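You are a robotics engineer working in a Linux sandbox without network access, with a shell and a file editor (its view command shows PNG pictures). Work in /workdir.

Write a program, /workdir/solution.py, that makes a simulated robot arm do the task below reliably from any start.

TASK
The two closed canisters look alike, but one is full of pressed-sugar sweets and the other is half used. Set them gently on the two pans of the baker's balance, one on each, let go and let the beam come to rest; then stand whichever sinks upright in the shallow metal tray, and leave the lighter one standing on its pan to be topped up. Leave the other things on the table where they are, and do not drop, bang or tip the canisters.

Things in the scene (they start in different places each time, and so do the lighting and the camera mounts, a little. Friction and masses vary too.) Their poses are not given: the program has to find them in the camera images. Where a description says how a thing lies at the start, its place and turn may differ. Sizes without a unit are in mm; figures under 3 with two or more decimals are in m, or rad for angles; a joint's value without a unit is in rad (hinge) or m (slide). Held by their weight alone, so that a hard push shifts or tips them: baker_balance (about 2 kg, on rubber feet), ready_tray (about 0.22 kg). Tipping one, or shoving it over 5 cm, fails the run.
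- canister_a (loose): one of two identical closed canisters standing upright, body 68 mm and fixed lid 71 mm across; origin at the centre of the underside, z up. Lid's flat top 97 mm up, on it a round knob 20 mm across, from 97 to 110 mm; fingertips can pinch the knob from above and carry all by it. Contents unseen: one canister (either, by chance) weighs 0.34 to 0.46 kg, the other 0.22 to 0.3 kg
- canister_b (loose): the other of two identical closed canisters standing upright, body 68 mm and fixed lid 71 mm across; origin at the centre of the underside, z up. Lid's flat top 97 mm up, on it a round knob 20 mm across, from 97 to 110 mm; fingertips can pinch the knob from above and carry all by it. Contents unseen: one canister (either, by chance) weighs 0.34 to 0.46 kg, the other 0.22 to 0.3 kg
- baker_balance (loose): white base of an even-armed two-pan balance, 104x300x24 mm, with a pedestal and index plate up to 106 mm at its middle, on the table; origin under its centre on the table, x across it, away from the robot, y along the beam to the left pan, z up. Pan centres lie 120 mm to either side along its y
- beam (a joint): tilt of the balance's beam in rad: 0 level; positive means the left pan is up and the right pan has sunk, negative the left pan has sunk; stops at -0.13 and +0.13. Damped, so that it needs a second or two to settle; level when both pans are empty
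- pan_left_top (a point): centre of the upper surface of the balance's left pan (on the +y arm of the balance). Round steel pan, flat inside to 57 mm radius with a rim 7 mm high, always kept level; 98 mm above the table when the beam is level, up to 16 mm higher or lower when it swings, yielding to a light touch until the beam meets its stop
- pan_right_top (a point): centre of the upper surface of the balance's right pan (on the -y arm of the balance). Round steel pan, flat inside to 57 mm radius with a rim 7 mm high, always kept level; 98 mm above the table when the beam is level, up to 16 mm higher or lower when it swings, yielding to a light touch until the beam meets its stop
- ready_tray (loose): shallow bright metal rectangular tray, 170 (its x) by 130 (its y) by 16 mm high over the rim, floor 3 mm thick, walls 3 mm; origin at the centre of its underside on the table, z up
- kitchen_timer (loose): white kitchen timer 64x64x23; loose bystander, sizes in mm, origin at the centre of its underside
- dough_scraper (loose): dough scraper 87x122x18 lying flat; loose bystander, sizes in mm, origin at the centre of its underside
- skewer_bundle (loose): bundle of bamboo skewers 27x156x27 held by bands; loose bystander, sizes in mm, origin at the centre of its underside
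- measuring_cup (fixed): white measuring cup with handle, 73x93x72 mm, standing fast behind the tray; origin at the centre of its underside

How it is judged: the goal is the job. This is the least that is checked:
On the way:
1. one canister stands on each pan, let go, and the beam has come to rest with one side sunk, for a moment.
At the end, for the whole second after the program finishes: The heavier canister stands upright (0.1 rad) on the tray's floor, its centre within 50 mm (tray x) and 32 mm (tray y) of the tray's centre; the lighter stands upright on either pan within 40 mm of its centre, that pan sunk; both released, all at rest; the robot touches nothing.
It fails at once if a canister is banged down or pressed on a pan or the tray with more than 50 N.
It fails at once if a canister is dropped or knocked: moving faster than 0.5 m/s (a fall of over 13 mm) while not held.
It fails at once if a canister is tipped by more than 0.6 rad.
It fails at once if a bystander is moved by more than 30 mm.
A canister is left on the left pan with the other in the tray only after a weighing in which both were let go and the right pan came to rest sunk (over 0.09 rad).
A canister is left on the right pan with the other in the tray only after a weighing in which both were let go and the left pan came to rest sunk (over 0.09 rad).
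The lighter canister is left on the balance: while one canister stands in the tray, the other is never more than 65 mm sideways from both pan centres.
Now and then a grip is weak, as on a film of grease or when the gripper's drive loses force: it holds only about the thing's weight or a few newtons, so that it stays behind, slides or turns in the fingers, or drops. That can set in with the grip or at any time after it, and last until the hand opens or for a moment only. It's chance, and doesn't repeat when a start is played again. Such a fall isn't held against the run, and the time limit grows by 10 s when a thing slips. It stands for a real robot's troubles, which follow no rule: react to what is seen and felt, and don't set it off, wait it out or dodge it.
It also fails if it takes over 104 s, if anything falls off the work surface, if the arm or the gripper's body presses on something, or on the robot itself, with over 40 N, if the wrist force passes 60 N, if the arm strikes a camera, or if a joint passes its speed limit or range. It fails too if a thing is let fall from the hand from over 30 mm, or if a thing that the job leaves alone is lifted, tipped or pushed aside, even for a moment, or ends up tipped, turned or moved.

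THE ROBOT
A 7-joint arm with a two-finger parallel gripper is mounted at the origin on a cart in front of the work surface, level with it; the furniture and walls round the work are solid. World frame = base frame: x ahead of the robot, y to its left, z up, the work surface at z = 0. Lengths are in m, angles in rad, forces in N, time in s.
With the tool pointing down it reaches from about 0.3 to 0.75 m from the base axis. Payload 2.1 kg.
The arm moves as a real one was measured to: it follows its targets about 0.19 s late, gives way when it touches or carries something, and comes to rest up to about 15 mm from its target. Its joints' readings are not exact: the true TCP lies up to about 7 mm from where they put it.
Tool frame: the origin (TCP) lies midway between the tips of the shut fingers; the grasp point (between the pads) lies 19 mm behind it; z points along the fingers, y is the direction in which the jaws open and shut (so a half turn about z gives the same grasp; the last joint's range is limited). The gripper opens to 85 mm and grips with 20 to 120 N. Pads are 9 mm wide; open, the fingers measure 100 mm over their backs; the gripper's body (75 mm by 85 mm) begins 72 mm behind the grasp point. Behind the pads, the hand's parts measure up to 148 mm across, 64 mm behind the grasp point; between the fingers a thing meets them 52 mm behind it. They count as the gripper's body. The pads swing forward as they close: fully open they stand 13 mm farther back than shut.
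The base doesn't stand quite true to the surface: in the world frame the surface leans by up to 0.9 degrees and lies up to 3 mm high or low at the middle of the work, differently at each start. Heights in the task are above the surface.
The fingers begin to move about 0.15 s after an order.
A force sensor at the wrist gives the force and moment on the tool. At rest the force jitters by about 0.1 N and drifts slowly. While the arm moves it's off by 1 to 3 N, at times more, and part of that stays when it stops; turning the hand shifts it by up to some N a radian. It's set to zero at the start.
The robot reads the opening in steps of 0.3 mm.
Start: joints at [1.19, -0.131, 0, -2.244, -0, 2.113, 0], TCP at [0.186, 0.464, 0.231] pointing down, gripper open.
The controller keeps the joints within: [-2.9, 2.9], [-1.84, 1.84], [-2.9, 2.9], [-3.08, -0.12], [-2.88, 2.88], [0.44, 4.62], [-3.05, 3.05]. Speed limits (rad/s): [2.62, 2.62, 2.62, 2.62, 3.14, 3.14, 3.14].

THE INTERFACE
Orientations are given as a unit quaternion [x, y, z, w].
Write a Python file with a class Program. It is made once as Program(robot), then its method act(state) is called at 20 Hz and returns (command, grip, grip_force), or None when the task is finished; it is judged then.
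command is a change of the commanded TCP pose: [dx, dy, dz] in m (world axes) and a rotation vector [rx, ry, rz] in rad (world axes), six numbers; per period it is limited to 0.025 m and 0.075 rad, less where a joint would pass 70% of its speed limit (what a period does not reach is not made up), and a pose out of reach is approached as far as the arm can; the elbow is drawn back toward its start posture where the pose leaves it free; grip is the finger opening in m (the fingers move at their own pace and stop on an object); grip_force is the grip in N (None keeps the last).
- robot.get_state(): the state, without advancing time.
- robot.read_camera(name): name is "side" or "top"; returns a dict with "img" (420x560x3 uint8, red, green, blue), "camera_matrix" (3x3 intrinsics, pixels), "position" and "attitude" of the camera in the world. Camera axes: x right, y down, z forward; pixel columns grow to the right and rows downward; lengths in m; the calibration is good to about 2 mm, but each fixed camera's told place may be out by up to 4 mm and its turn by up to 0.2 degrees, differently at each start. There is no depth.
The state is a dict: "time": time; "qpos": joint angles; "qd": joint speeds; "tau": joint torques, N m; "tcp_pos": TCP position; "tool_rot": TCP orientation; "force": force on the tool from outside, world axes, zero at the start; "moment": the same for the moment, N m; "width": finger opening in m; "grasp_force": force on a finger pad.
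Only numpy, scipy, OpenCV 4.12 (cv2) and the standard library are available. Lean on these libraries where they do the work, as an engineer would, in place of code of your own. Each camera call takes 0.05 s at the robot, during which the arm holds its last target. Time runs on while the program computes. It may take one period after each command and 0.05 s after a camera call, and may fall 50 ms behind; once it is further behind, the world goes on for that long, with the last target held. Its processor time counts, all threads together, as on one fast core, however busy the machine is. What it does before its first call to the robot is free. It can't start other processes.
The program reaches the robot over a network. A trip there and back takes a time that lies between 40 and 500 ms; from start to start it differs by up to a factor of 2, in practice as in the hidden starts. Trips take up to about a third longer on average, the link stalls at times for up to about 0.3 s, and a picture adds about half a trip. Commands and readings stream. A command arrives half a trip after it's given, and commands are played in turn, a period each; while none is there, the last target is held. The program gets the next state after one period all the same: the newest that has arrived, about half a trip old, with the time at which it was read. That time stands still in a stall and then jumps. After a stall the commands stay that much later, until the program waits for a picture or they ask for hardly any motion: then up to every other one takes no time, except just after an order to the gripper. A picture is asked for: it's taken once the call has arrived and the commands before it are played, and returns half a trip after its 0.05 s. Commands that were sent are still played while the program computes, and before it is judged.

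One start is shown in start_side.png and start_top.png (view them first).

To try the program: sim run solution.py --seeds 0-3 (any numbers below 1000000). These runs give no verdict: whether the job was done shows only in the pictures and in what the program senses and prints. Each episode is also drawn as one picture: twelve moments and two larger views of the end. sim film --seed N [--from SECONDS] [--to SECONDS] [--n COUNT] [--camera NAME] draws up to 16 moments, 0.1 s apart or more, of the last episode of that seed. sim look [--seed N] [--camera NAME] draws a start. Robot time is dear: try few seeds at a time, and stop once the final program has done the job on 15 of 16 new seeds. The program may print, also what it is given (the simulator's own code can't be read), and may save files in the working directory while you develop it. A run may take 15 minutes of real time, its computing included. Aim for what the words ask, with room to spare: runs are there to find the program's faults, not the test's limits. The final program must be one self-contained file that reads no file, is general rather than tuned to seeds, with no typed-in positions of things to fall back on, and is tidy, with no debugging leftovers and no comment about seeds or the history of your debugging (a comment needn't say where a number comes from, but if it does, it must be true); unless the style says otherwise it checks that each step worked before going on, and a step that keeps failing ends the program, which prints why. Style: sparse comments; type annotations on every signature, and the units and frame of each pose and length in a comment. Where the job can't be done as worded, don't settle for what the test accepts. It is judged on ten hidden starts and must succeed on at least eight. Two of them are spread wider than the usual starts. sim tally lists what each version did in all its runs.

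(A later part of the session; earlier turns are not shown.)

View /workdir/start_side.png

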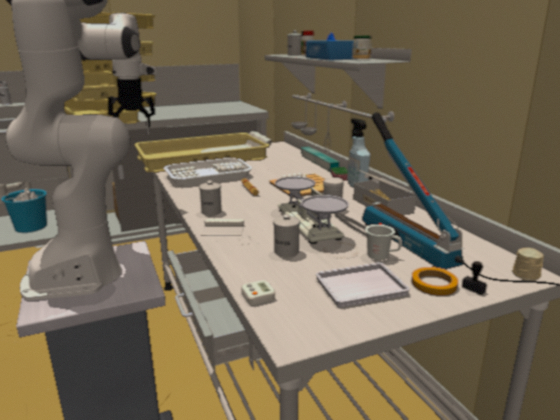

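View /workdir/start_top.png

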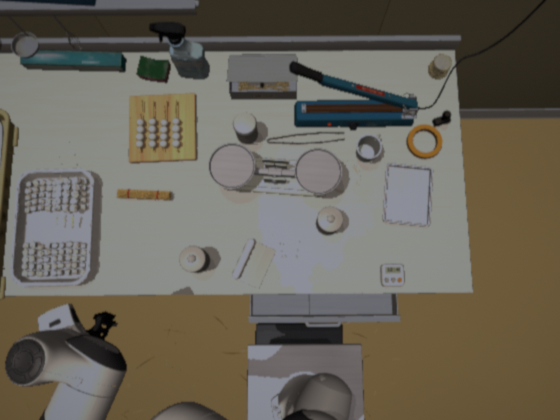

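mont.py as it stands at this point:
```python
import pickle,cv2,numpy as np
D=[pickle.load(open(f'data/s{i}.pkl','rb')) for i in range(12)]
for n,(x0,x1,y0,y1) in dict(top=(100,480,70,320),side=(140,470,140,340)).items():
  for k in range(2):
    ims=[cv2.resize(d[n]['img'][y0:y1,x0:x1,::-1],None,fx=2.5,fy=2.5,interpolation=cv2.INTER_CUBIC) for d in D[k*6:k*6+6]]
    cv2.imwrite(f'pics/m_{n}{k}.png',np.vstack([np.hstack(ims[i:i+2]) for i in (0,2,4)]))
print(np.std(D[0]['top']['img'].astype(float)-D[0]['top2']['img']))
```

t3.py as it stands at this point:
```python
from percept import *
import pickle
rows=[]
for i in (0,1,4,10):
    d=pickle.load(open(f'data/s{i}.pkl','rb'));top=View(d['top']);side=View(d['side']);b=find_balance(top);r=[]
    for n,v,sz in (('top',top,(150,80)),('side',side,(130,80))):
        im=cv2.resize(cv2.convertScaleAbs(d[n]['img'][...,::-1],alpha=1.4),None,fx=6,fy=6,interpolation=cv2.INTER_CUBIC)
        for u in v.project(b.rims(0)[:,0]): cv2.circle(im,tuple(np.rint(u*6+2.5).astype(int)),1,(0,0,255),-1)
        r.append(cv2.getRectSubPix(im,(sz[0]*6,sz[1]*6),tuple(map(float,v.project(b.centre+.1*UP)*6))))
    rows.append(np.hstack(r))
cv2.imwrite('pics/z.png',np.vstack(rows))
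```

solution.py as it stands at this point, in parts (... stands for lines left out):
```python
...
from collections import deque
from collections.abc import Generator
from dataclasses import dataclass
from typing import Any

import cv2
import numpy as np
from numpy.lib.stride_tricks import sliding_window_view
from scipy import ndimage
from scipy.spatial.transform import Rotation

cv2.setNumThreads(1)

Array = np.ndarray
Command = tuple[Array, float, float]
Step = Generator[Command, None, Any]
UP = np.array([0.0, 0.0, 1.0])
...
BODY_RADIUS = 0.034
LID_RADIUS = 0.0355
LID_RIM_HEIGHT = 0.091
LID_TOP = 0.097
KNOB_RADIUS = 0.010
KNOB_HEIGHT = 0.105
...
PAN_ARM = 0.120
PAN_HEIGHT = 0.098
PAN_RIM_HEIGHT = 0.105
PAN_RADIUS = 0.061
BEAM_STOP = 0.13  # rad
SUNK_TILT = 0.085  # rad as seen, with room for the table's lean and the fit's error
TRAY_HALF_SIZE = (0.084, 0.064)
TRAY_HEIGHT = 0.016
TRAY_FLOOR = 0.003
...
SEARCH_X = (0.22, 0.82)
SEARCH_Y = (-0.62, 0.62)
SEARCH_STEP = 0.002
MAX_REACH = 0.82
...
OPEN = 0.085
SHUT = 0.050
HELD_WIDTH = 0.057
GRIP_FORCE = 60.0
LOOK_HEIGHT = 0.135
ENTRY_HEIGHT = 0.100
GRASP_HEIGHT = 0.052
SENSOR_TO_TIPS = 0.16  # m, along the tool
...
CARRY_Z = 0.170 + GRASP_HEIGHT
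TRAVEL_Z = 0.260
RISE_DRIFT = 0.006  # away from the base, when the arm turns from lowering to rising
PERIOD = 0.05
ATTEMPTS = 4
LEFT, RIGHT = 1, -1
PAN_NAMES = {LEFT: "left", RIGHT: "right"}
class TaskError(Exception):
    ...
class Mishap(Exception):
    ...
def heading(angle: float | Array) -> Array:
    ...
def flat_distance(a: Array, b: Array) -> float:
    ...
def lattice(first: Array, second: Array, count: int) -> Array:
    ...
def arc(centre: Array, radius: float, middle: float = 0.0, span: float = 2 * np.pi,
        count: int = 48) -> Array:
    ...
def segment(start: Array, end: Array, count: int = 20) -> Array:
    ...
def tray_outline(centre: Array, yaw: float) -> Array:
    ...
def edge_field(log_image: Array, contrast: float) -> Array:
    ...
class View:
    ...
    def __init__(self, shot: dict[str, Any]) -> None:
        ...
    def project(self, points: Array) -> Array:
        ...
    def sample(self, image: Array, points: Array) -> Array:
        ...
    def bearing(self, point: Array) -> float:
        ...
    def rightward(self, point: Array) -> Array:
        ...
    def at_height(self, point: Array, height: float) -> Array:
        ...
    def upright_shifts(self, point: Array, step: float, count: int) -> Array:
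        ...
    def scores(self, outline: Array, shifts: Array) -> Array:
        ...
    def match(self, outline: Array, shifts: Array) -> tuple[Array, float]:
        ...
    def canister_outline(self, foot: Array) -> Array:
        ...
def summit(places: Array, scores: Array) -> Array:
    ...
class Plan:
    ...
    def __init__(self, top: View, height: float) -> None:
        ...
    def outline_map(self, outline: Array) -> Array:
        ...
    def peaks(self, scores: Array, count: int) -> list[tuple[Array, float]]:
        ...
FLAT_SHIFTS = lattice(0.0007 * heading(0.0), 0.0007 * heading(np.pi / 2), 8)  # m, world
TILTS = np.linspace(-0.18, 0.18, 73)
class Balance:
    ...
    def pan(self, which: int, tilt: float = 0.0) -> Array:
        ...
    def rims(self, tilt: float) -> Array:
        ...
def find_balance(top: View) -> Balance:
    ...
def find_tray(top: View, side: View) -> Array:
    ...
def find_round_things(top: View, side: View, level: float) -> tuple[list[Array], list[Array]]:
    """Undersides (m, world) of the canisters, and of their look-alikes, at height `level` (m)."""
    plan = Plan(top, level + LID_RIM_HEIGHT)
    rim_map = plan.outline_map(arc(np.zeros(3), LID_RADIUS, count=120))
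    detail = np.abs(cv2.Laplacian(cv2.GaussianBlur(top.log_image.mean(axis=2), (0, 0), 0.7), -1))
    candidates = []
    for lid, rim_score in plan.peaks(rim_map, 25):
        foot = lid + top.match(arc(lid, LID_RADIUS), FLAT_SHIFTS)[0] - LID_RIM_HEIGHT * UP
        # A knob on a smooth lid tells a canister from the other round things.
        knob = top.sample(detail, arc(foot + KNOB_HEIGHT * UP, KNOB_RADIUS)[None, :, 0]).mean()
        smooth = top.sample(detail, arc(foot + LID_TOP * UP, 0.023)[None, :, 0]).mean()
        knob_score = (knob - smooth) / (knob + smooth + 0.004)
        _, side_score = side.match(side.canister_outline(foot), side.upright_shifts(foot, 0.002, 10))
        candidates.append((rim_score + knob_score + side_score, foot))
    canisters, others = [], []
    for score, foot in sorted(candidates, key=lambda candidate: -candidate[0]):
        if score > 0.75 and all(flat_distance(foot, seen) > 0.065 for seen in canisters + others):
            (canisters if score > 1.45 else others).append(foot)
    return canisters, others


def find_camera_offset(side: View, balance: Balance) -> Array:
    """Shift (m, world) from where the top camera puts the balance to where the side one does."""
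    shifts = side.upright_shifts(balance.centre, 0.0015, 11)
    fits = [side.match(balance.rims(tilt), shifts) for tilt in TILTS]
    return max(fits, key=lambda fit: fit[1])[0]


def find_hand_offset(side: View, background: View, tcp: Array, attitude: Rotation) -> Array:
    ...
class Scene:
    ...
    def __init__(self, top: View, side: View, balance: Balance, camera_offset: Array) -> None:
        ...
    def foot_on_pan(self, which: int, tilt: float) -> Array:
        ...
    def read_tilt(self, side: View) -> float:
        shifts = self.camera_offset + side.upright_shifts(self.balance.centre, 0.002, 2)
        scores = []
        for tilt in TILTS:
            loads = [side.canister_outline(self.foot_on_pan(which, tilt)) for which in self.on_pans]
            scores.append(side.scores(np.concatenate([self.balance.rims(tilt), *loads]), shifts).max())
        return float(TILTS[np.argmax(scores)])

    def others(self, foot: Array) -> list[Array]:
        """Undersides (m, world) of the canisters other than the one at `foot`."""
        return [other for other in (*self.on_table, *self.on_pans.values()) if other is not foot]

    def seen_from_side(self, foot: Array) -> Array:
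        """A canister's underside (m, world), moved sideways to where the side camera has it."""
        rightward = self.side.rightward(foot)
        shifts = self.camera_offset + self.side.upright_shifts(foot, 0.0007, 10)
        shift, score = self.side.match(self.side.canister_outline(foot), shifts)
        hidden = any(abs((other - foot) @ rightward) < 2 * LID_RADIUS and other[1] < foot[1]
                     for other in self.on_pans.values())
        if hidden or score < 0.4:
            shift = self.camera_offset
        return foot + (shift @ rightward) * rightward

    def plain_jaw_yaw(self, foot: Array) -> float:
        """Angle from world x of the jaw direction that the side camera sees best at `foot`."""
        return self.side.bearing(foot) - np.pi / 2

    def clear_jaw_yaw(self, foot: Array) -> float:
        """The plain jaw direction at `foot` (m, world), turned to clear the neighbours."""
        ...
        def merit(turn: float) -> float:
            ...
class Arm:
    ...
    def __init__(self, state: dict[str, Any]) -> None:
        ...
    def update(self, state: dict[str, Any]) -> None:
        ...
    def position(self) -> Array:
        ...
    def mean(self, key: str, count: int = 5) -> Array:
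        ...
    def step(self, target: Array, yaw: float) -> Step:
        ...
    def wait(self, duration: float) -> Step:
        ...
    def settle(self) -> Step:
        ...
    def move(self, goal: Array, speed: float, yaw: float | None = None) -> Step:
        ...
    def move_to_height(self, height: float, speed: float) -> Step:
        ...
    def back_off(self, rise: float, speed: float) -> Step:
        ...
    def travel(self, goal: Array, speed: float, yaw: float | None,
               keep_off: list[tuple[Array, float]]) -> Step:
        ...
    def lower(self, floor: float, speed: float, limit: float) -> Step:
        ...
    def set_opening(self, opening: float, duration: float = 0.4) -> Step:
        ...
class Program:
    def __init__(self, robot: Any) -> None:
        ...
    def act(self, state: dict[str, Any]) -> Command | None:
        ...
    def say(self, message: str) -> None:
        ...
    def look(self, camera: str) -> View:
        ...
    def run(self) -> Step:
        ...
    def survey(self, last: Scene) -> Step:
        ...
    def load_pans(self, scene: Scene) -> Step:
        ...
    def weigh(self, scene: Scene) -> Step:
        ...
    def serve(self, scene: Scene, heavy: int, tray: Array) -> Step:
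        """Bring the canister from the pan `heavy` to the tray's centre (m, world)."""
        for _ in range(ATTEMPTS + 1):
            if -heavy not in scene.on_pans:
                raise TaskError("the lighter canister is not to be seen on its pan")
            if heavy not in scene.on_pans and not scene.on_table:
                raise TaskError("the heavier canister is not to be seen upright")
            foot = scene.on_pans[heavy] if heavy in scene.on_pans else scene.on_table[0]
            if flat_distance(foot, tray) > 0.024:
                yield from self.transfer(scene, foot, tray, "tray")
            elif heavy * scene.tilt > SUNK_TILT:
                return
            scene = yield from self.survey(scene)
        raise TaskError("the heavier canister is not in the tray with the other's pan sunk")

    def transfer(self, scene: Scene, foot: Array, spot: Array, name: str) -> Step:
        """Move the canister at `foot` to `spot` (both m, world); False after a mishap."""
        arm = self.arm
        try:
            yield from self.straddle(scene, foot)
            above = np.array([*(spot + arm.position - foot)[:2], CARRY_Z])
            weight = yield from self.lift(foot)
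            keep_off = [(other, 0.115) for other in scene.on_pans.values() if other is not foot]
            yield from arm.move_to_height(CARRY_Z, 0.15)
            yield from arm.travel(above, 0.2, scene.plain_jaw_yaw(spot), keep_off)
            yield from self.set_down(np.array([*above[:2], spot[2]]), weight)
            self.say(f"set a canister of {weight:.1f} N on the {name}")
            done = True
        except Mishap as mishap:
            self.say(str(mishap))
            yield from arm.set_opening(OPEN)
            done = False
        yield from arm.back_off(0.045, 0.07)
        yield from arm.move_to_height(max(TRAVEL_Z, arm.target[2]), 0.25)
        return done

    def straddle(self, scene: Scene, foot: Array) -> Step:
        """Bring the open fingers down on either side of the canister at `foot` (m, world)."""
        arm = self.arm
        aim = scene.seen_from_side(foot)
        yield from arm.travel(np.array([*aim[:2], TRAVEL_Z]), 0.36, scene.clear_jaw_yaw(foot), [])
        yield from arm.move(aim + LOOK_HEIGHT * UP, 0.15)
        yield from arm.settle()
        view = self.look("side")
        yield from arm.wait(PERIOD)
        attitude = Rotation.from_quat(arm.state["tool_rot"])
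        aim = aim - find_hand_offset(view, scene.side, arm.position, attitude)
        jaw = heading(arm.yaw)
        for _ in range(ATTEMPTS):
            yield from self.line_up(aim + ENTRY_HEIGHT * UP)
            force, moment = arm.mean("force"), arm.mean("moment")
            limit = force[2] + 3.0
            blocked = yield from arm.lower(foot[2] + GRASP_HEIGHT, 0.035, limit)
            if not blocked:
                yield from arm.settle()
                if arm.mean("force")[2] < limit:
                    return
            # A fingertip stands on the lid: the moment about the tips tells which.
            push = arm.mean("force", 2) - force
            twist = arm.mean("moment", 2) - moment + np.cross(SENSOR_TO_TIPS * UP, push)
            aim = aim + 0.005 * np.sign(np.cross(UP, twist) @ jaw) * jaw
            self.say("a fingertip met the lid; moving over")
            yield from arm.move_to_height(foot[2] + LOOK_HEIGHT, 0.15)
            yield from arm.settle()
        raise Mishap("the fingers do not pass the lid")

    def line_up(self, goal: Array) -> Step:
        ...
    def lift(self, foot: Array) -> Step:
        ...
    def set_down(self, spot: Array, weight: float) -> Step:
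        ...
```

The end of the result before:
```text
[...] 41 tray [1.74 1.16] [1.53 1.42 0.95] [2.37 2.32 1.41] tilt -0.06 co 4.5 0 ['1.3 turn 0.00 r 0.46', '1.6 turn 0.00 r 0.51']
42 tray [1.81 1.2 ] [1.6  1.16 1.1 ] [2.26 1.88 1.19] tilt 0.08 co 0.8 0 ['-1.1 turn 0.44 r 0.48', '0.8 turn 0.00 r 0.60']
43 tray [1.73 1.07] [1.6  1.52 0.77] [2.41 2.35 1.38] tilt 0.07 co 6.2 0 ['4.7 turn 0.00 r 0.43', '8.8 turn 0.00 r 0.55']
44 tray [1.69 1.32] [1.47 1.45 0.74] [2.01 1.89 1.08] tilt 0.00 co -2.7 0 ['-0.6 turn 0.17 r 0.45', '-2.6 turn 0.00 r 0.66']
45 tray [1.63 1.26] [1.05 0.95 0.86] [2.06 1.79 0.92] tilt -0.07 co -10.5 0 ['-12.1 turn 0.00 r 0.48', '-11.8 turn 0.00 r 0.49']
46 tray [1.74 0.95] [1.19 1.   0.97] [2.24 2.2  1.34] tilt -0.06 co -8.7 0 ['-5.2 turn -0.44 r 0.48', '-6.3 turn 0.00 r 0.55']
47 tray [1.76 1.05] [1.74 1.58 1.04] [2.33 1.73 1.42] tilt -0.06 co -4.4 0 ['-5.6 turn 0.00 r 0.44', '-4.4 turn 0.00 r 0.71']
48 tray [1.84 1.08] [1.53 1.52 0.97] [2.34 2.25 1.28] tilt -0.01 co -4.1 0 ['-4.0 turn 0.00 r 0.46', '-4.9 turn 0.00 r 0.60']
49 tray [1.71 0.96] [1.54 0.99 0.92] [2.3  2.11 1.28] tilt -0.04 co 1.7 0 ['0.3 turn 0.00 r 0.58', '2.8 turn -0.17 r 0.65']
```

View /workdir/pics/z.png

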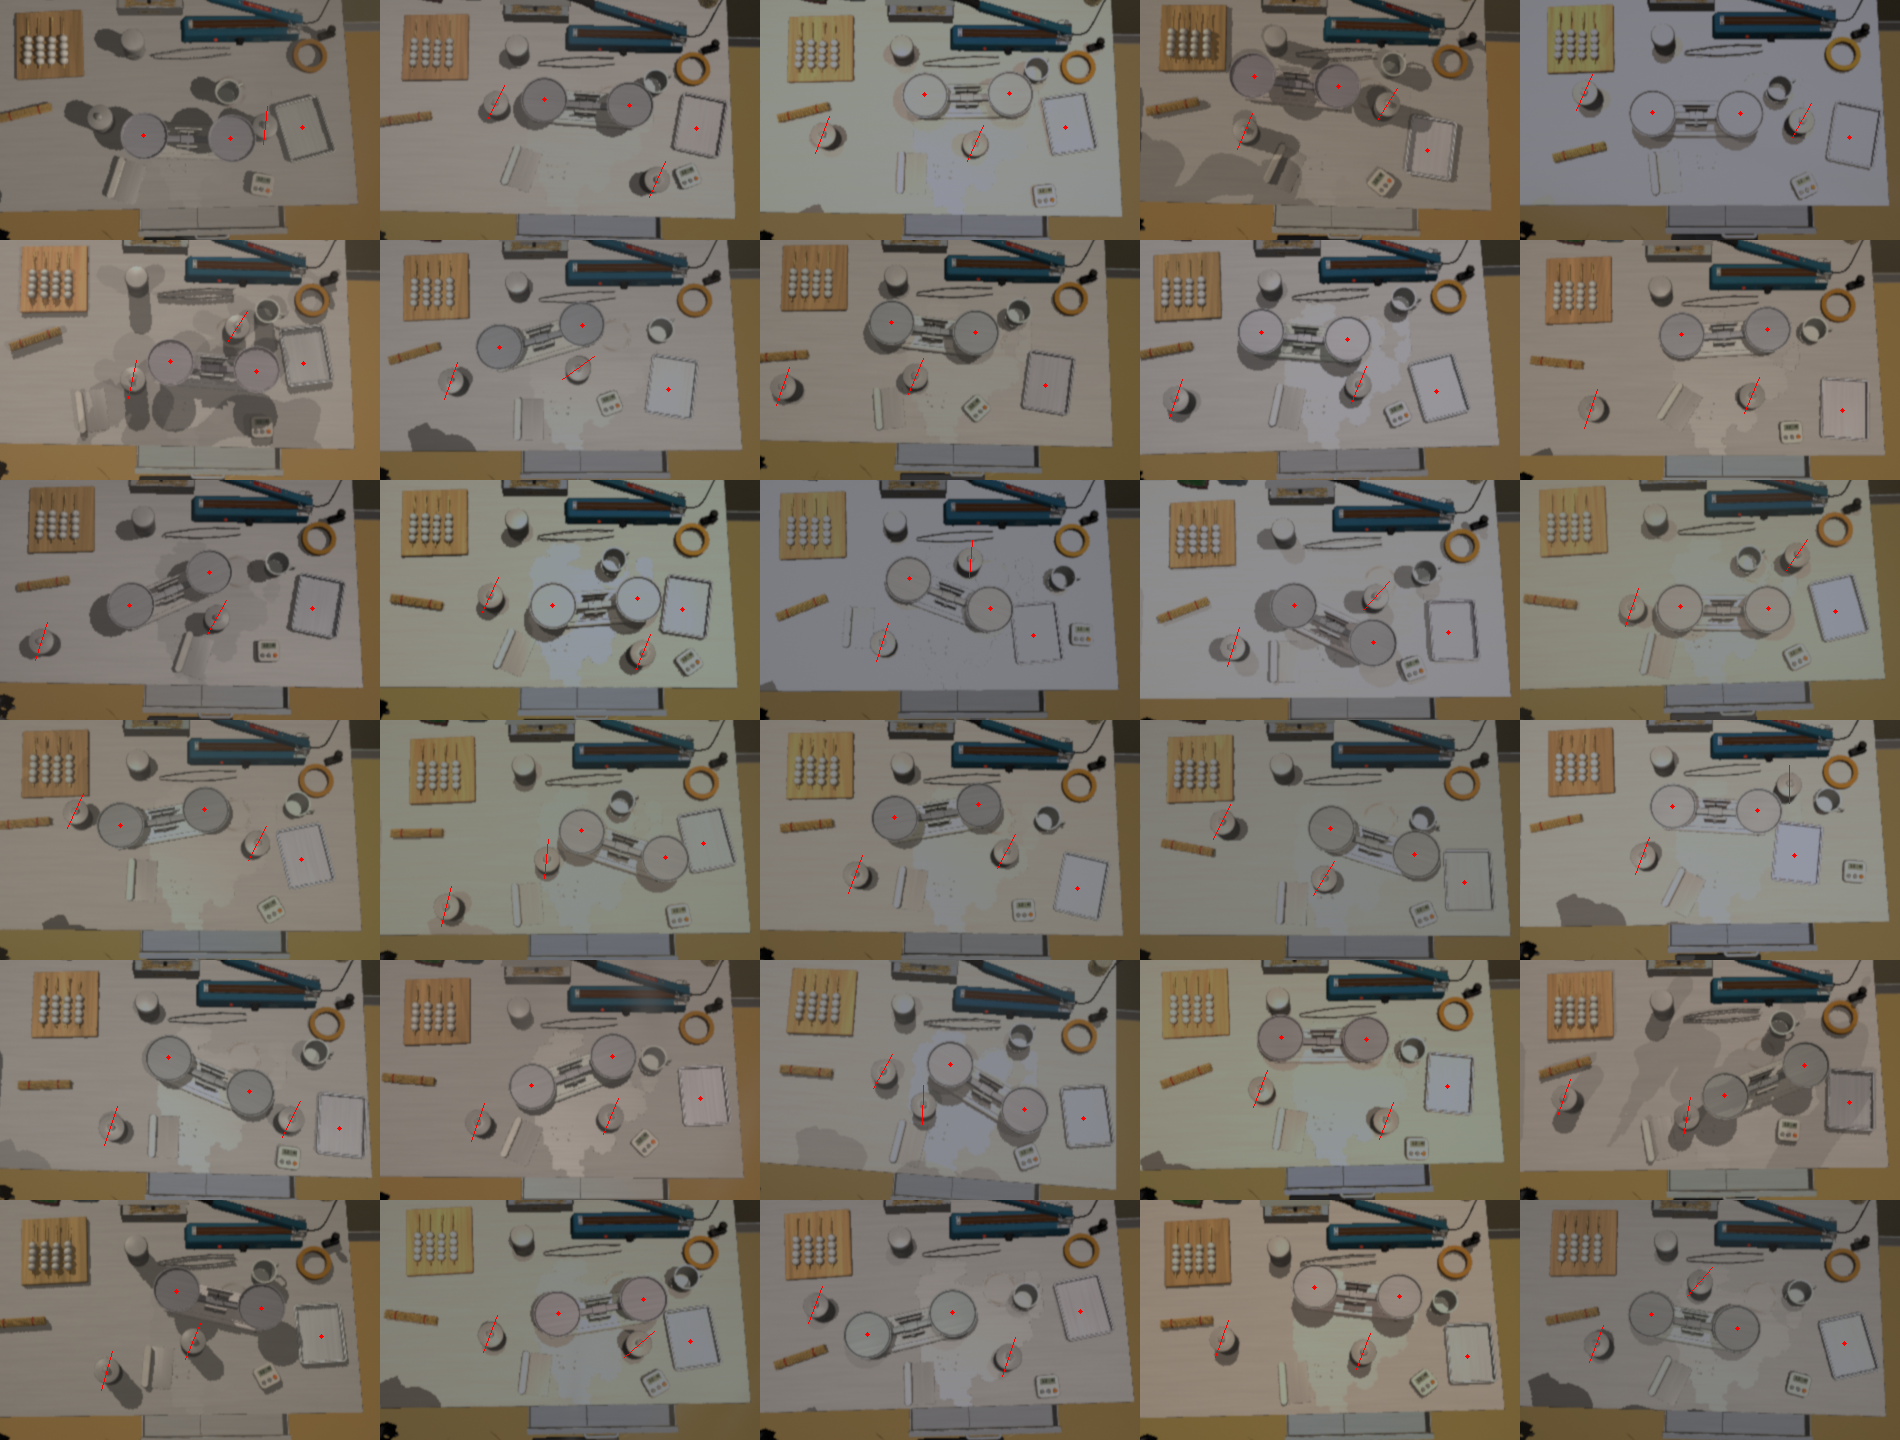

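```bash
cd /workdir; cat > t5.py <<'E'
import pickle,sys,re
src=open('solution.py').read()
src=re.sub(r"(        candidates.append\(\(rim_score.*\n)",r"\1        FE.append((candidates[-1][0],foot,rim_score,knob_score,side_score,knob*100,smooth*100))\n",src)
exec(src);good=[];bad=[];D=[]
for i in [*range(12),*range(20,50)]:
    d=pickle.load(open(f'data/s{i}.pkl','rb'));top=View(d['top']);side=View(d['side']);FE=[];find_round_things(top,side,0.);K=[]
    for c in sorted(FE,key=lambda c:-c[0]):
        if all(flat_distance(c[1],k[1])>.065 for k in K):K.append(c)
    for n,c in enumerate(K[:3]):
        g=np.arange(-.055,.055,.0005);P=c[1]+.091*UP-g[:,None,None]*[1,0,0]-g[:,None]*[0,1,0];im=cv2.normalize(top.sample(d['top']['img'],P),None,0,255,cv2.NORM_MINMAX)
        for a in np.arange(0,6.28,.2): cv2.circle(im,(round(110+71*np.cos(a)),round(110+71*np.sin(a))),1,(255,0,0),-1)
        cv2.putText(im,'%d %.2f'%(i,c[0]),(2,14),0,.5,(0,0,255),2);(good if n<2 else bad).append((c[0],i,np.round(c[2:],2),im))
good.sort(key=lambda c:c[0]);bad.sort(key=lambda c:-c[0]);L=good[:24]+bad[:8]
for c in good[:10]+bad[:6]: print('%.2f'%c[0],c[1],c[2])
cv2.imwrite('pics/z.png',np.vstack([np.hstack([c[3] for c in L[i:i+8]]) for i in range(0,32,8)])[...,::-1])
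E
python3 t5.py
```

View /workdir/pics/z.png

```text
1.38 20 [0.84 0.46 0.08 3.39 1.14]
1.53 35 [0.77 0.63 0.14 2.9  0.51]
1.65 20 [0.72 0.38 0.54 2.17 0.85]
1.68 25 [0.79 0.53 0.37 4.15 1.14]
1.72 24 [0.73 0.76 0.23 3.31 0.27]
1.73 47 [0.81 0.72 0.2  4.31 0.53]
1.73 25 [0.71 0.49 0.53 4.44 1.4 ]
1.79 45 [0.81 0.4  0.58 3.13 1.22]
1.82 9 [0.73 0.83 0.26 6.31 0.39]
1.87 34 [0.85 0.8  0.22 4.02 0.27]
1.50 26 [0.88 0.21 0.42 6.37 4.09]
1.44 40 [0.84 0.06 0.54 5.07 4.45]
1.44 38 [0.87 0.04 0.53 6.15 5.64]
1.42 47 [0.86 0.11 0.45 6.18 4.95]
1.41 41 [0.82 0.18 0.41 4.11 2.78]
1.40 3 [0.84 0.09 0.48 6.53 5.4 ]
```

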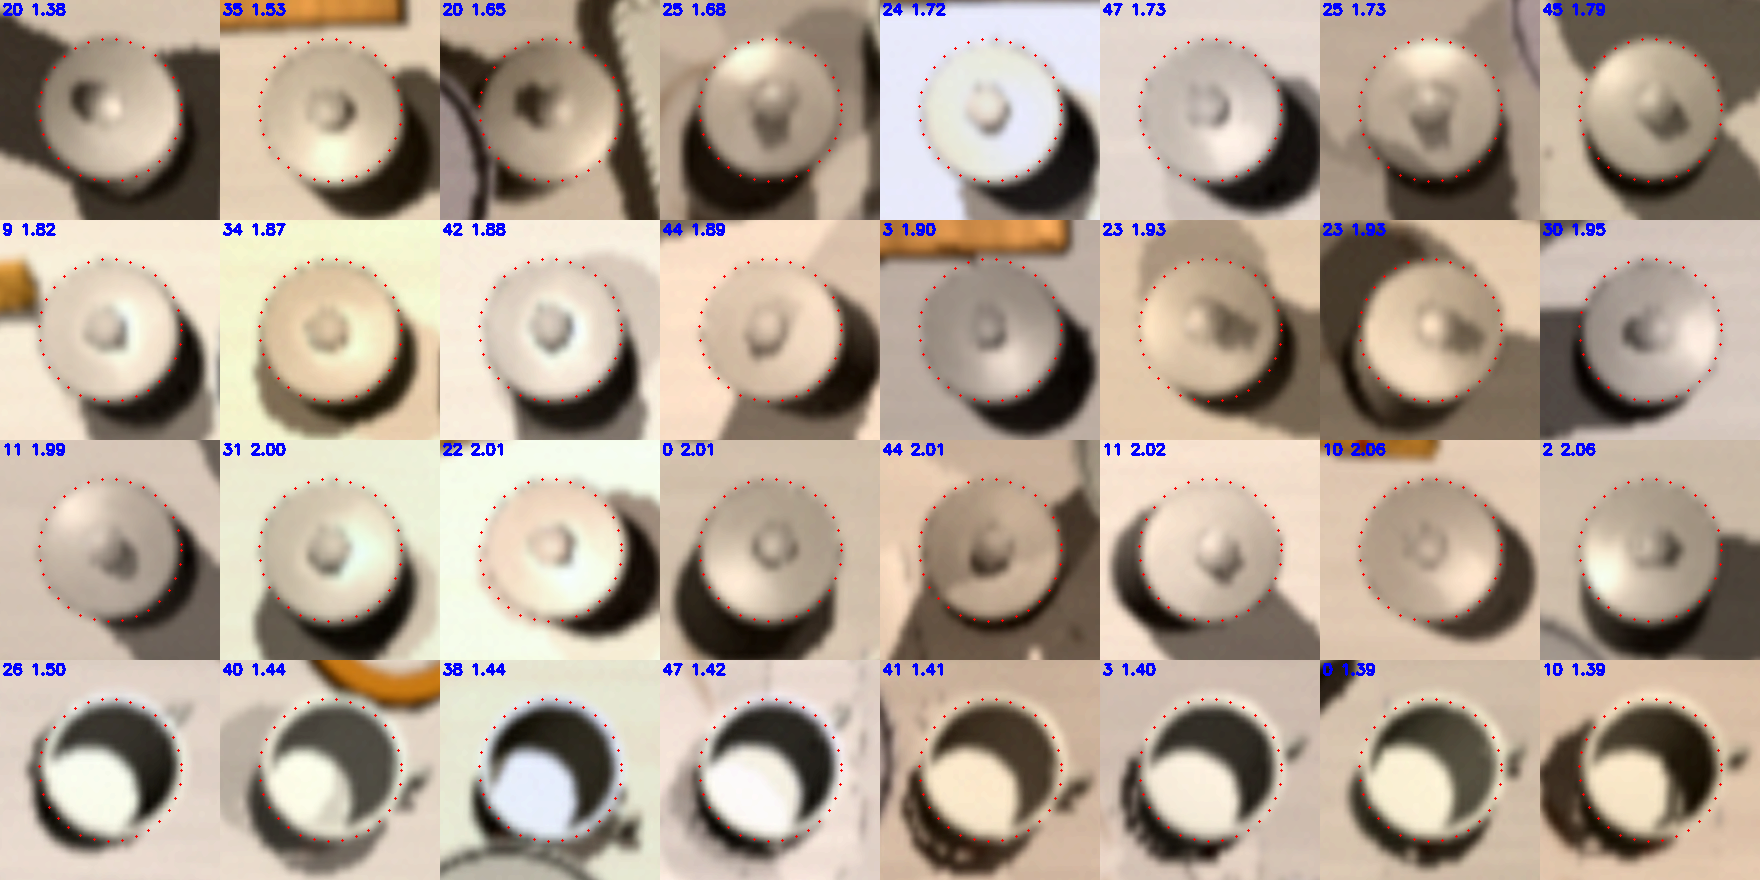

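```bash
cd /workdir; python3 - <<'E'
s=open('solution.py').read()
def r(a,b):
    global s
    assert a in s,a
    s=s.replace(a,b)
r("smooth = top.sample(detail, arc(foot + LID_TOP * UP, 0.023)[None, :, 0]).mean()","plain = np.median(top.sample(detail, arc(foot + LID_TOP * UP, 0.023)[None, :, 0]))")
r("(knob - smooth) / (knob + smooth + 0.004)","(knob - plain) / (knob + plain + 0.006) - 15 * plain")
r("rim_score + knob_score + side_score","rim_score + knob_score + side_score / 2")
open('solution.py','w').write(s)
E
sed -i 's/smooth\*100/plain*100/' t5.py; python3 t5.py
```

View /workdir/pics/z.png

```text
1.38 35 [0.77 0.54 0.14 2.9  0.47]
1.41 25 [0.71 0.43 0.53 4.44 0.97]
1.53 20 [0.72 0.53 0.54 2.17 0.34]
1.56 25 [0.79 0.59 0.37 4.15 0.57]
1.56 24 [0.73 0.72 0.23 3.31 0.22]
1.59 20 [0.84 0.71 0.08 3.39 0.24]
1.61 47 [0.81 0.71 0.2  4.31 0.34]
1.61 40 [0.79 0.44 0.77 3.13 0.71]
1.62 11 [0.69 0.6  0.66 4.62 0.6 ]
1.63 9 [0.73 0.77 0.26 6.31 0.33]
1.51 48 [0.73 0.71 0.15 9.16 0.69]
1.44 28 [ 0.81  0.55  0.15 10.81  1.31]
1.32 47 [0.64 0.38 0.61 4.54 1.11]
1.32 3 [0.68 0.4  0.48 5.02 1.14]
1.32 39 [0.78 0.34 0.4  5.73 1.43]
1.31 42 [0.54 0.54 0.46 4.24 0.69]
```

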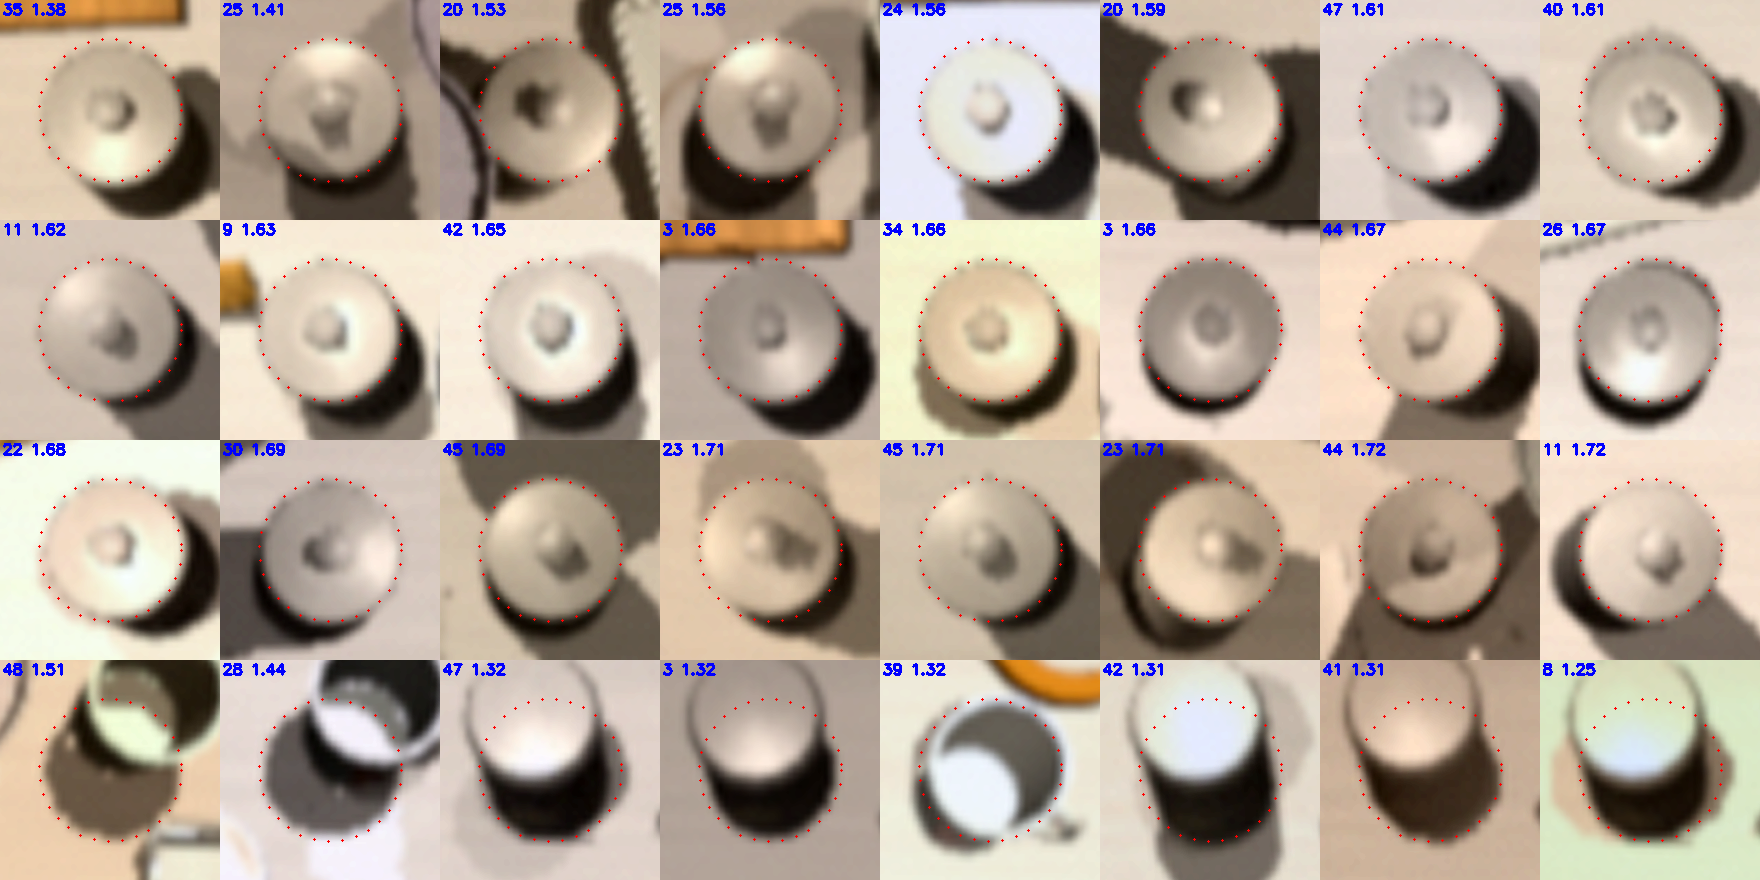

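```bash
cd /workdir; python3 - <<'E'
s=open('solution.py').read()
def r(a,b):
    global s
    assert a in s,a
    s=s.replace(a,b)
a=s.index("    detail = np.abs");b=s.index("def find_camera_offset")
s=s[:a]+'''    grey = cv2.GaussianBlur(top.log_image.mean(axis=2), (0, 0), 0.7)
    detail = np.abs(cv2.Laplacian(grey, -1))
    candidates = []
    for lid, rim_score in plan.peaks(rim_map, 25):
        foot = lid + top.match(arc(lid, LID_RADIUS), FLAT_SHIFTS)[0] - LID_RIM_HEIGHT * UP
        # A knob on a smooth, evenly bright lid tells a canister from the other round things.
        knob = top.sample(detail, arc(foot + KNOB_HEIGHT * UP, KNOB_RADIUS)[None, :, 0]).mean()
        ring = arc(foot + LID_TOP * UP, (KNOB_RADIUS + LID_RADIUS) / 2)[None, :, 0]
        rough = stats.trim_mean(top.sample(detail, ring).ravel(), 0.1)
        lid_score = (knob - rough) / (knob + rough + 0.006) - stats.iqr(top.sample(grey, ring))
        _, side_score = side.match(side.canister_outline(foot), side.upright_shifts(foot, 0.002, 10))
        candidates.append((rim_score + lid_score + side_score / 2, rim_score, foot))
    canisters, others = [], []
    for score, rim_score, foot in sorted(candidates, key=lambda candidate: -candidate[0]):
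        if all(flat_distance(foot, seen) > 0.065 for seen in canisters):
            if score > 1.0:
                canisters.append(foot)
            elif rim_score > 0.5:
                others.append(foot)
    return canisters, others


'''+s[b:]
r("from scipy import ndimage","from scipy import ndimage, stats")
r('''            yield from arm.travel(above, 0.2, scene.plain_jaw_yaw(spot), keep_off)
''','''            yield from arm.travel(above, 0.2, scene.jaw_yaw(spot, foot), keep_off)
            yield from arm.wait(0.15)
''')
r("scene.clear_jaw_yaw(foot)","scene.jaw_yaw(foot, foot)")
a=s.index("    def others(");b=s.index("    def seen_from_side");s=s[:a]+s[b:]
a=s.index("    def plain_jaw_yaw");b=s.index("class Arm")
s=s[:a]+'''    def jaw_yaw(self, place: Array, handled: Array) -> float:
        """Jaw direction, from world x, at `place` for the canister from `handled` (m, world).

        The jaws open across the side camera's view unless a neighbour is in their way.
        """
        across = self.side.bearing(place) - np.pi / 2
        if place[2] > PAN_HEIGHT / 2:
            return across
        discs = [  # centre (m, world) and radius (m)
            (self.balance.centre, 0.045),
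            *((self.balance.pan(which), PAN_RADIUS + 0.003) for which in PAN_NAMES),
            *((other, LID_RADIUS) for other in self.on_table if other is not handled),
            *((thing, 0.025) for thing in self.look_alikes if flat_distance(thing, place) > 0.075)]

        def merit(turn: float) -> float:
            finger = 0.055 * heading(across + turn)
            gaps = [flat_distance(place + sign * finger, centre) - radius
                    for centre, radius in discs for sign in (-1, 1)]
            return min(0.028, *gaps) - 0.005 * abs(turn)

        return across + max(np.radians(np.arange(-55, 56, 5)), key=merit)


'''+s[b:]
r('''                yield from self.transfer(scene, foot, tray, "tray")
''','''                yield from self.transfer(scene, foot, spot, "tray")
''')
r('''to the tray's centre (m, world)."""
''','''to the tray, whose centre is given (m, world)."""
        # Stand it a little off centre if a pan overhangs the tray.
        pan = min(map(scene.balance.pan, PAN_NAMES), key=lambda centre: flat_distance(centre, tray))
        gap = flat_distance(pan, tray)
        spot = tray + np.clip(0.135 - gap, 0, 0.01) / gap * (tray - pan) * [1, 1, 0]
''')
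r("flat_distance(foot, tray) > 0.024","flat_distance(foot, tray) > 0.026")
open('solution.py','w').write(s)
E
sed -i 's/plain\*100/rough*100/;s/knob_score/lid_score/' t5.py; python3 t5.py
cat > t6.py <<'E'
import pickle,glob
src=open('solution.py').read().replace("    canisters, others = [], []\n","    canisters, others = [], []\n    if V: print(np.round(sorted([c[0] for c in candidates])[::-1][:3],2),end=' ')\n")
exec(src);V=1
for f in sorted(glob.glob('data/r*.pkl')):
    log,pics=pickle.load(open(f,'rb'));T=[i for i,p in enumerate(pics) if p[0]=='top'];top,side=View(pics[0][2]),View(pics[1][2]);b=find_balance(top);co=find_camera_offset(side,b)
    for i in T[1:]:
        sc=Scene(View(pics[i][2]),View(pics[i+1][2]),b,co);print(list(sc.on_pans),len(sc.on_table),end=' | ')
    print(f)
V=0
for i in range(20,50):
    d=pickle.load(open(f'data/s{i}.pkl','rb'));top=View(d['top']);side=View(d['side']);b=find_balance(top);t=find_tray(top,side);sc=Scene(top,side,b,np.zeros(3))
    print(i,len(sc.on_pans),[(round(min(flat_distance(f,b.pan(k)) for k in (1,-1)),3),round(float(sc.jaw_yaw(f,f)-side.bearing(f)+np.pi/2),2)) for f in [*sc.on_table,t]])
E
python3 t6.py
```

```text
1.25 20 [0.84 0.37 0.08 3.39 0.84]
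1.30 20 [0.72 0.31 0.54 2.17 0.65]
1.35 35 [0.77 0.51 0.14 2.9  0.49]
1.43 45 [0.81 0.33 0.58 3.13 1.03]
1.43 25 [0.79 0.46 0.37 4.15 1.01]
1.43 25 [0.71 0.45 0.53 4.44 1.15]
1.51 23 [0.7  0.45 0.7  4.22 0.89]
1.54 47 [0.81 0.63 0.2  4.31 0.49]
1.56 24 [0.73 0.71 0.23 3.31 0.25]
1.57 11 [0.69 0.54 0.66 4.62 0.77]
0.97 2 [ 0.88 -0.07  0.31  6.04  4.18]
0.96 28 [ 0.81  0.07  0.15 10.81  3.17]
0.95 23 [0.46 0.48 0.02 6.13 1.73]
0.95 38 [0.46 0.47 0.02 3.67 1.1 ]
0.94 24 [0.37 0.51 0.11 2.14 0.46]
0.93 31 [0.42 0.48 0.06 2.8  0.72]
[1.69 1.68 0.79] [1.46 1.45 0.85] [-1, 1] 0 | [1.73 1.31 1.22] [1.8  1.45 1.04] [-1] 1 | data/r0.pkl
[1.82 1.75 0.86] [1.81 1.74 1.04] [1, -1] 0 | [1.82 1.61 0.99] [1.81 1.65 0.99] [-1] 1 | data/r1.pkl
[1.8  1.55 0.65] [1.69 1.61 0.77] [1, -1] 0 | [1.64 1.61 0.69] [1.97 1.55 0.77] [-1] 1 | data/r10.pkl
[1.62 1.52 0.65] [1.29 1.29 0.88] [-1, 1] 0 | [1.16 1.08 0.77] [1.41 1.29 1.16] [-1] 1 | data/r11.pkl
[1.82 1.55 0.93] [1.59 1.57 0.97] [1, -1] 0 | [1.81 1.48 0.76] [1.74 1.58 0.96] [-1] 1 | data/r2.pkl
[1.82 1.36 0.8 ] [1.59 1.47 0.65] [-1, 1] 0 | [1.69 1.35 0.81] [1.74 1.48 0.73] [1] 1 | data/r3.pkl
[1.9  1.81 0.84] [1.76 1.73 0.99] [1, -1] 0 | [1.79 1.63 0.95] [1.96 1.71 0.95] [-1] 1 | data/r4.pkl
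[1.91 1.84 0.88] [1.74 1.72 0.54] [-1, 1] 0 | [1.83 1.44 0.82] [1.95 1.57 0.68] [1] 1 | data/r5.pkl
[1.78 1.76 0.96] [1.71 1.62 0.94] [1, -1] 0 | [1.64 1.53 0.94] [1.88 1.56 0.95] [-1] 1 | data/r8.pkl
[1.9  1.61 0.84] [1.71 1.65 0.8 ] [-1, 1] 0 | [1.87 1.57 0.81] [1.92 1.68 0.78] [1] 1 | data/r9.pkl
20 0 [(0.107, 0.35), (0.131, 0.0), (0.235, 0.0)]
21 0 [(0.22, 0.0), (0.138, 0.0), (0.219, 0.0)]
22 0 [(0.171, 0.0), (0.309, 0.0), (0.196, 0.0)]
23 0 [(0.147, 0.0), (0.157, 0.0), (0.319, 0.0)]
24 0 [(0.171, 0.0), (0.202, 0.0), (0.327, 0.0)]
25 0 [(0.115, 0.17), (0.137, 0.0), (0.166, 0.0)]
26 0 [(0.163, 0.0), (0.119, -0.52), (0.305, 0.0)]
27 0 [(0.167, 0.0), (0.35, 0.0), (0.256, 0.0)]
28 0 [(0.131, 0.0), (0.294, 0.0), (0.295, 0.0)]
29 0 [(0.192, 0.0), (0.322, 0.0), (0.316, 0.0)]
30 0 [(0.26, 0.0), (0.127, -0.09), (0.325, 0.0)]
31 0 [(0.15, 0.0), (0.177, 0.0), (0.152, 0.0)]
32 0 [(0.192, 0.0), (0.153, 0.44), (0.153, 0.0)]
33 0 [(0.205, 0.0), (0.132, -0.17), (0.231, 0.0)]
34 0 [(0.175, 0.0), (0.133, 0.0), (0.211, 0.0)]
35 0 [(0.173, 0.0), (0.134, 0.0), (0.315, 0.0)]
36 0 [(0.125, 0.26), (0.425, 0.0), (0.149, 0.0)]
37 0 [(0.189, 0.0), (0.153, 0.0), (0.374, 0.0)]
38 0 [(0.139, -0.17), (0.302, 0.0), (0.171, 0.0)]
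39 0 [(0.162, 0.0), (0.121, 0.61), (0.16, 0.0)]
40 0 [(0.135, 0.0), (0.245, 0.0), (0.282, 0.0)]
41 0 [(0.168, 0.0), (0.178, 0.0), (0.29, 0.0)]
42 0 [(0.137, 0.44), (0.189, 0.0), (0.19, 0.0)]
43 0 [(0.235, 0.0), (0.155, 0.0), (0.277, 0.0)]
44 0 [(0.118, 0.17), (0.441, 0.0), (0.174, 0.0)]
45 0 [(0.292, 0.0), (0.147, 0.0), (0.203, 0.0)]
46 0 [(0.126, -0.44), (0.193, 0.0), (0.182, 0.0)]
47 0 [(0.195, 0.0), (0.169, 0.0), (0.375, 0.0)]
48 0 [(0.187, 0.0), (0.297, 0.0), (0.266, 0.0)]
49 0 [(0.173, 0.0), (0.165, -0.17), (0.32, 0.0)]
```

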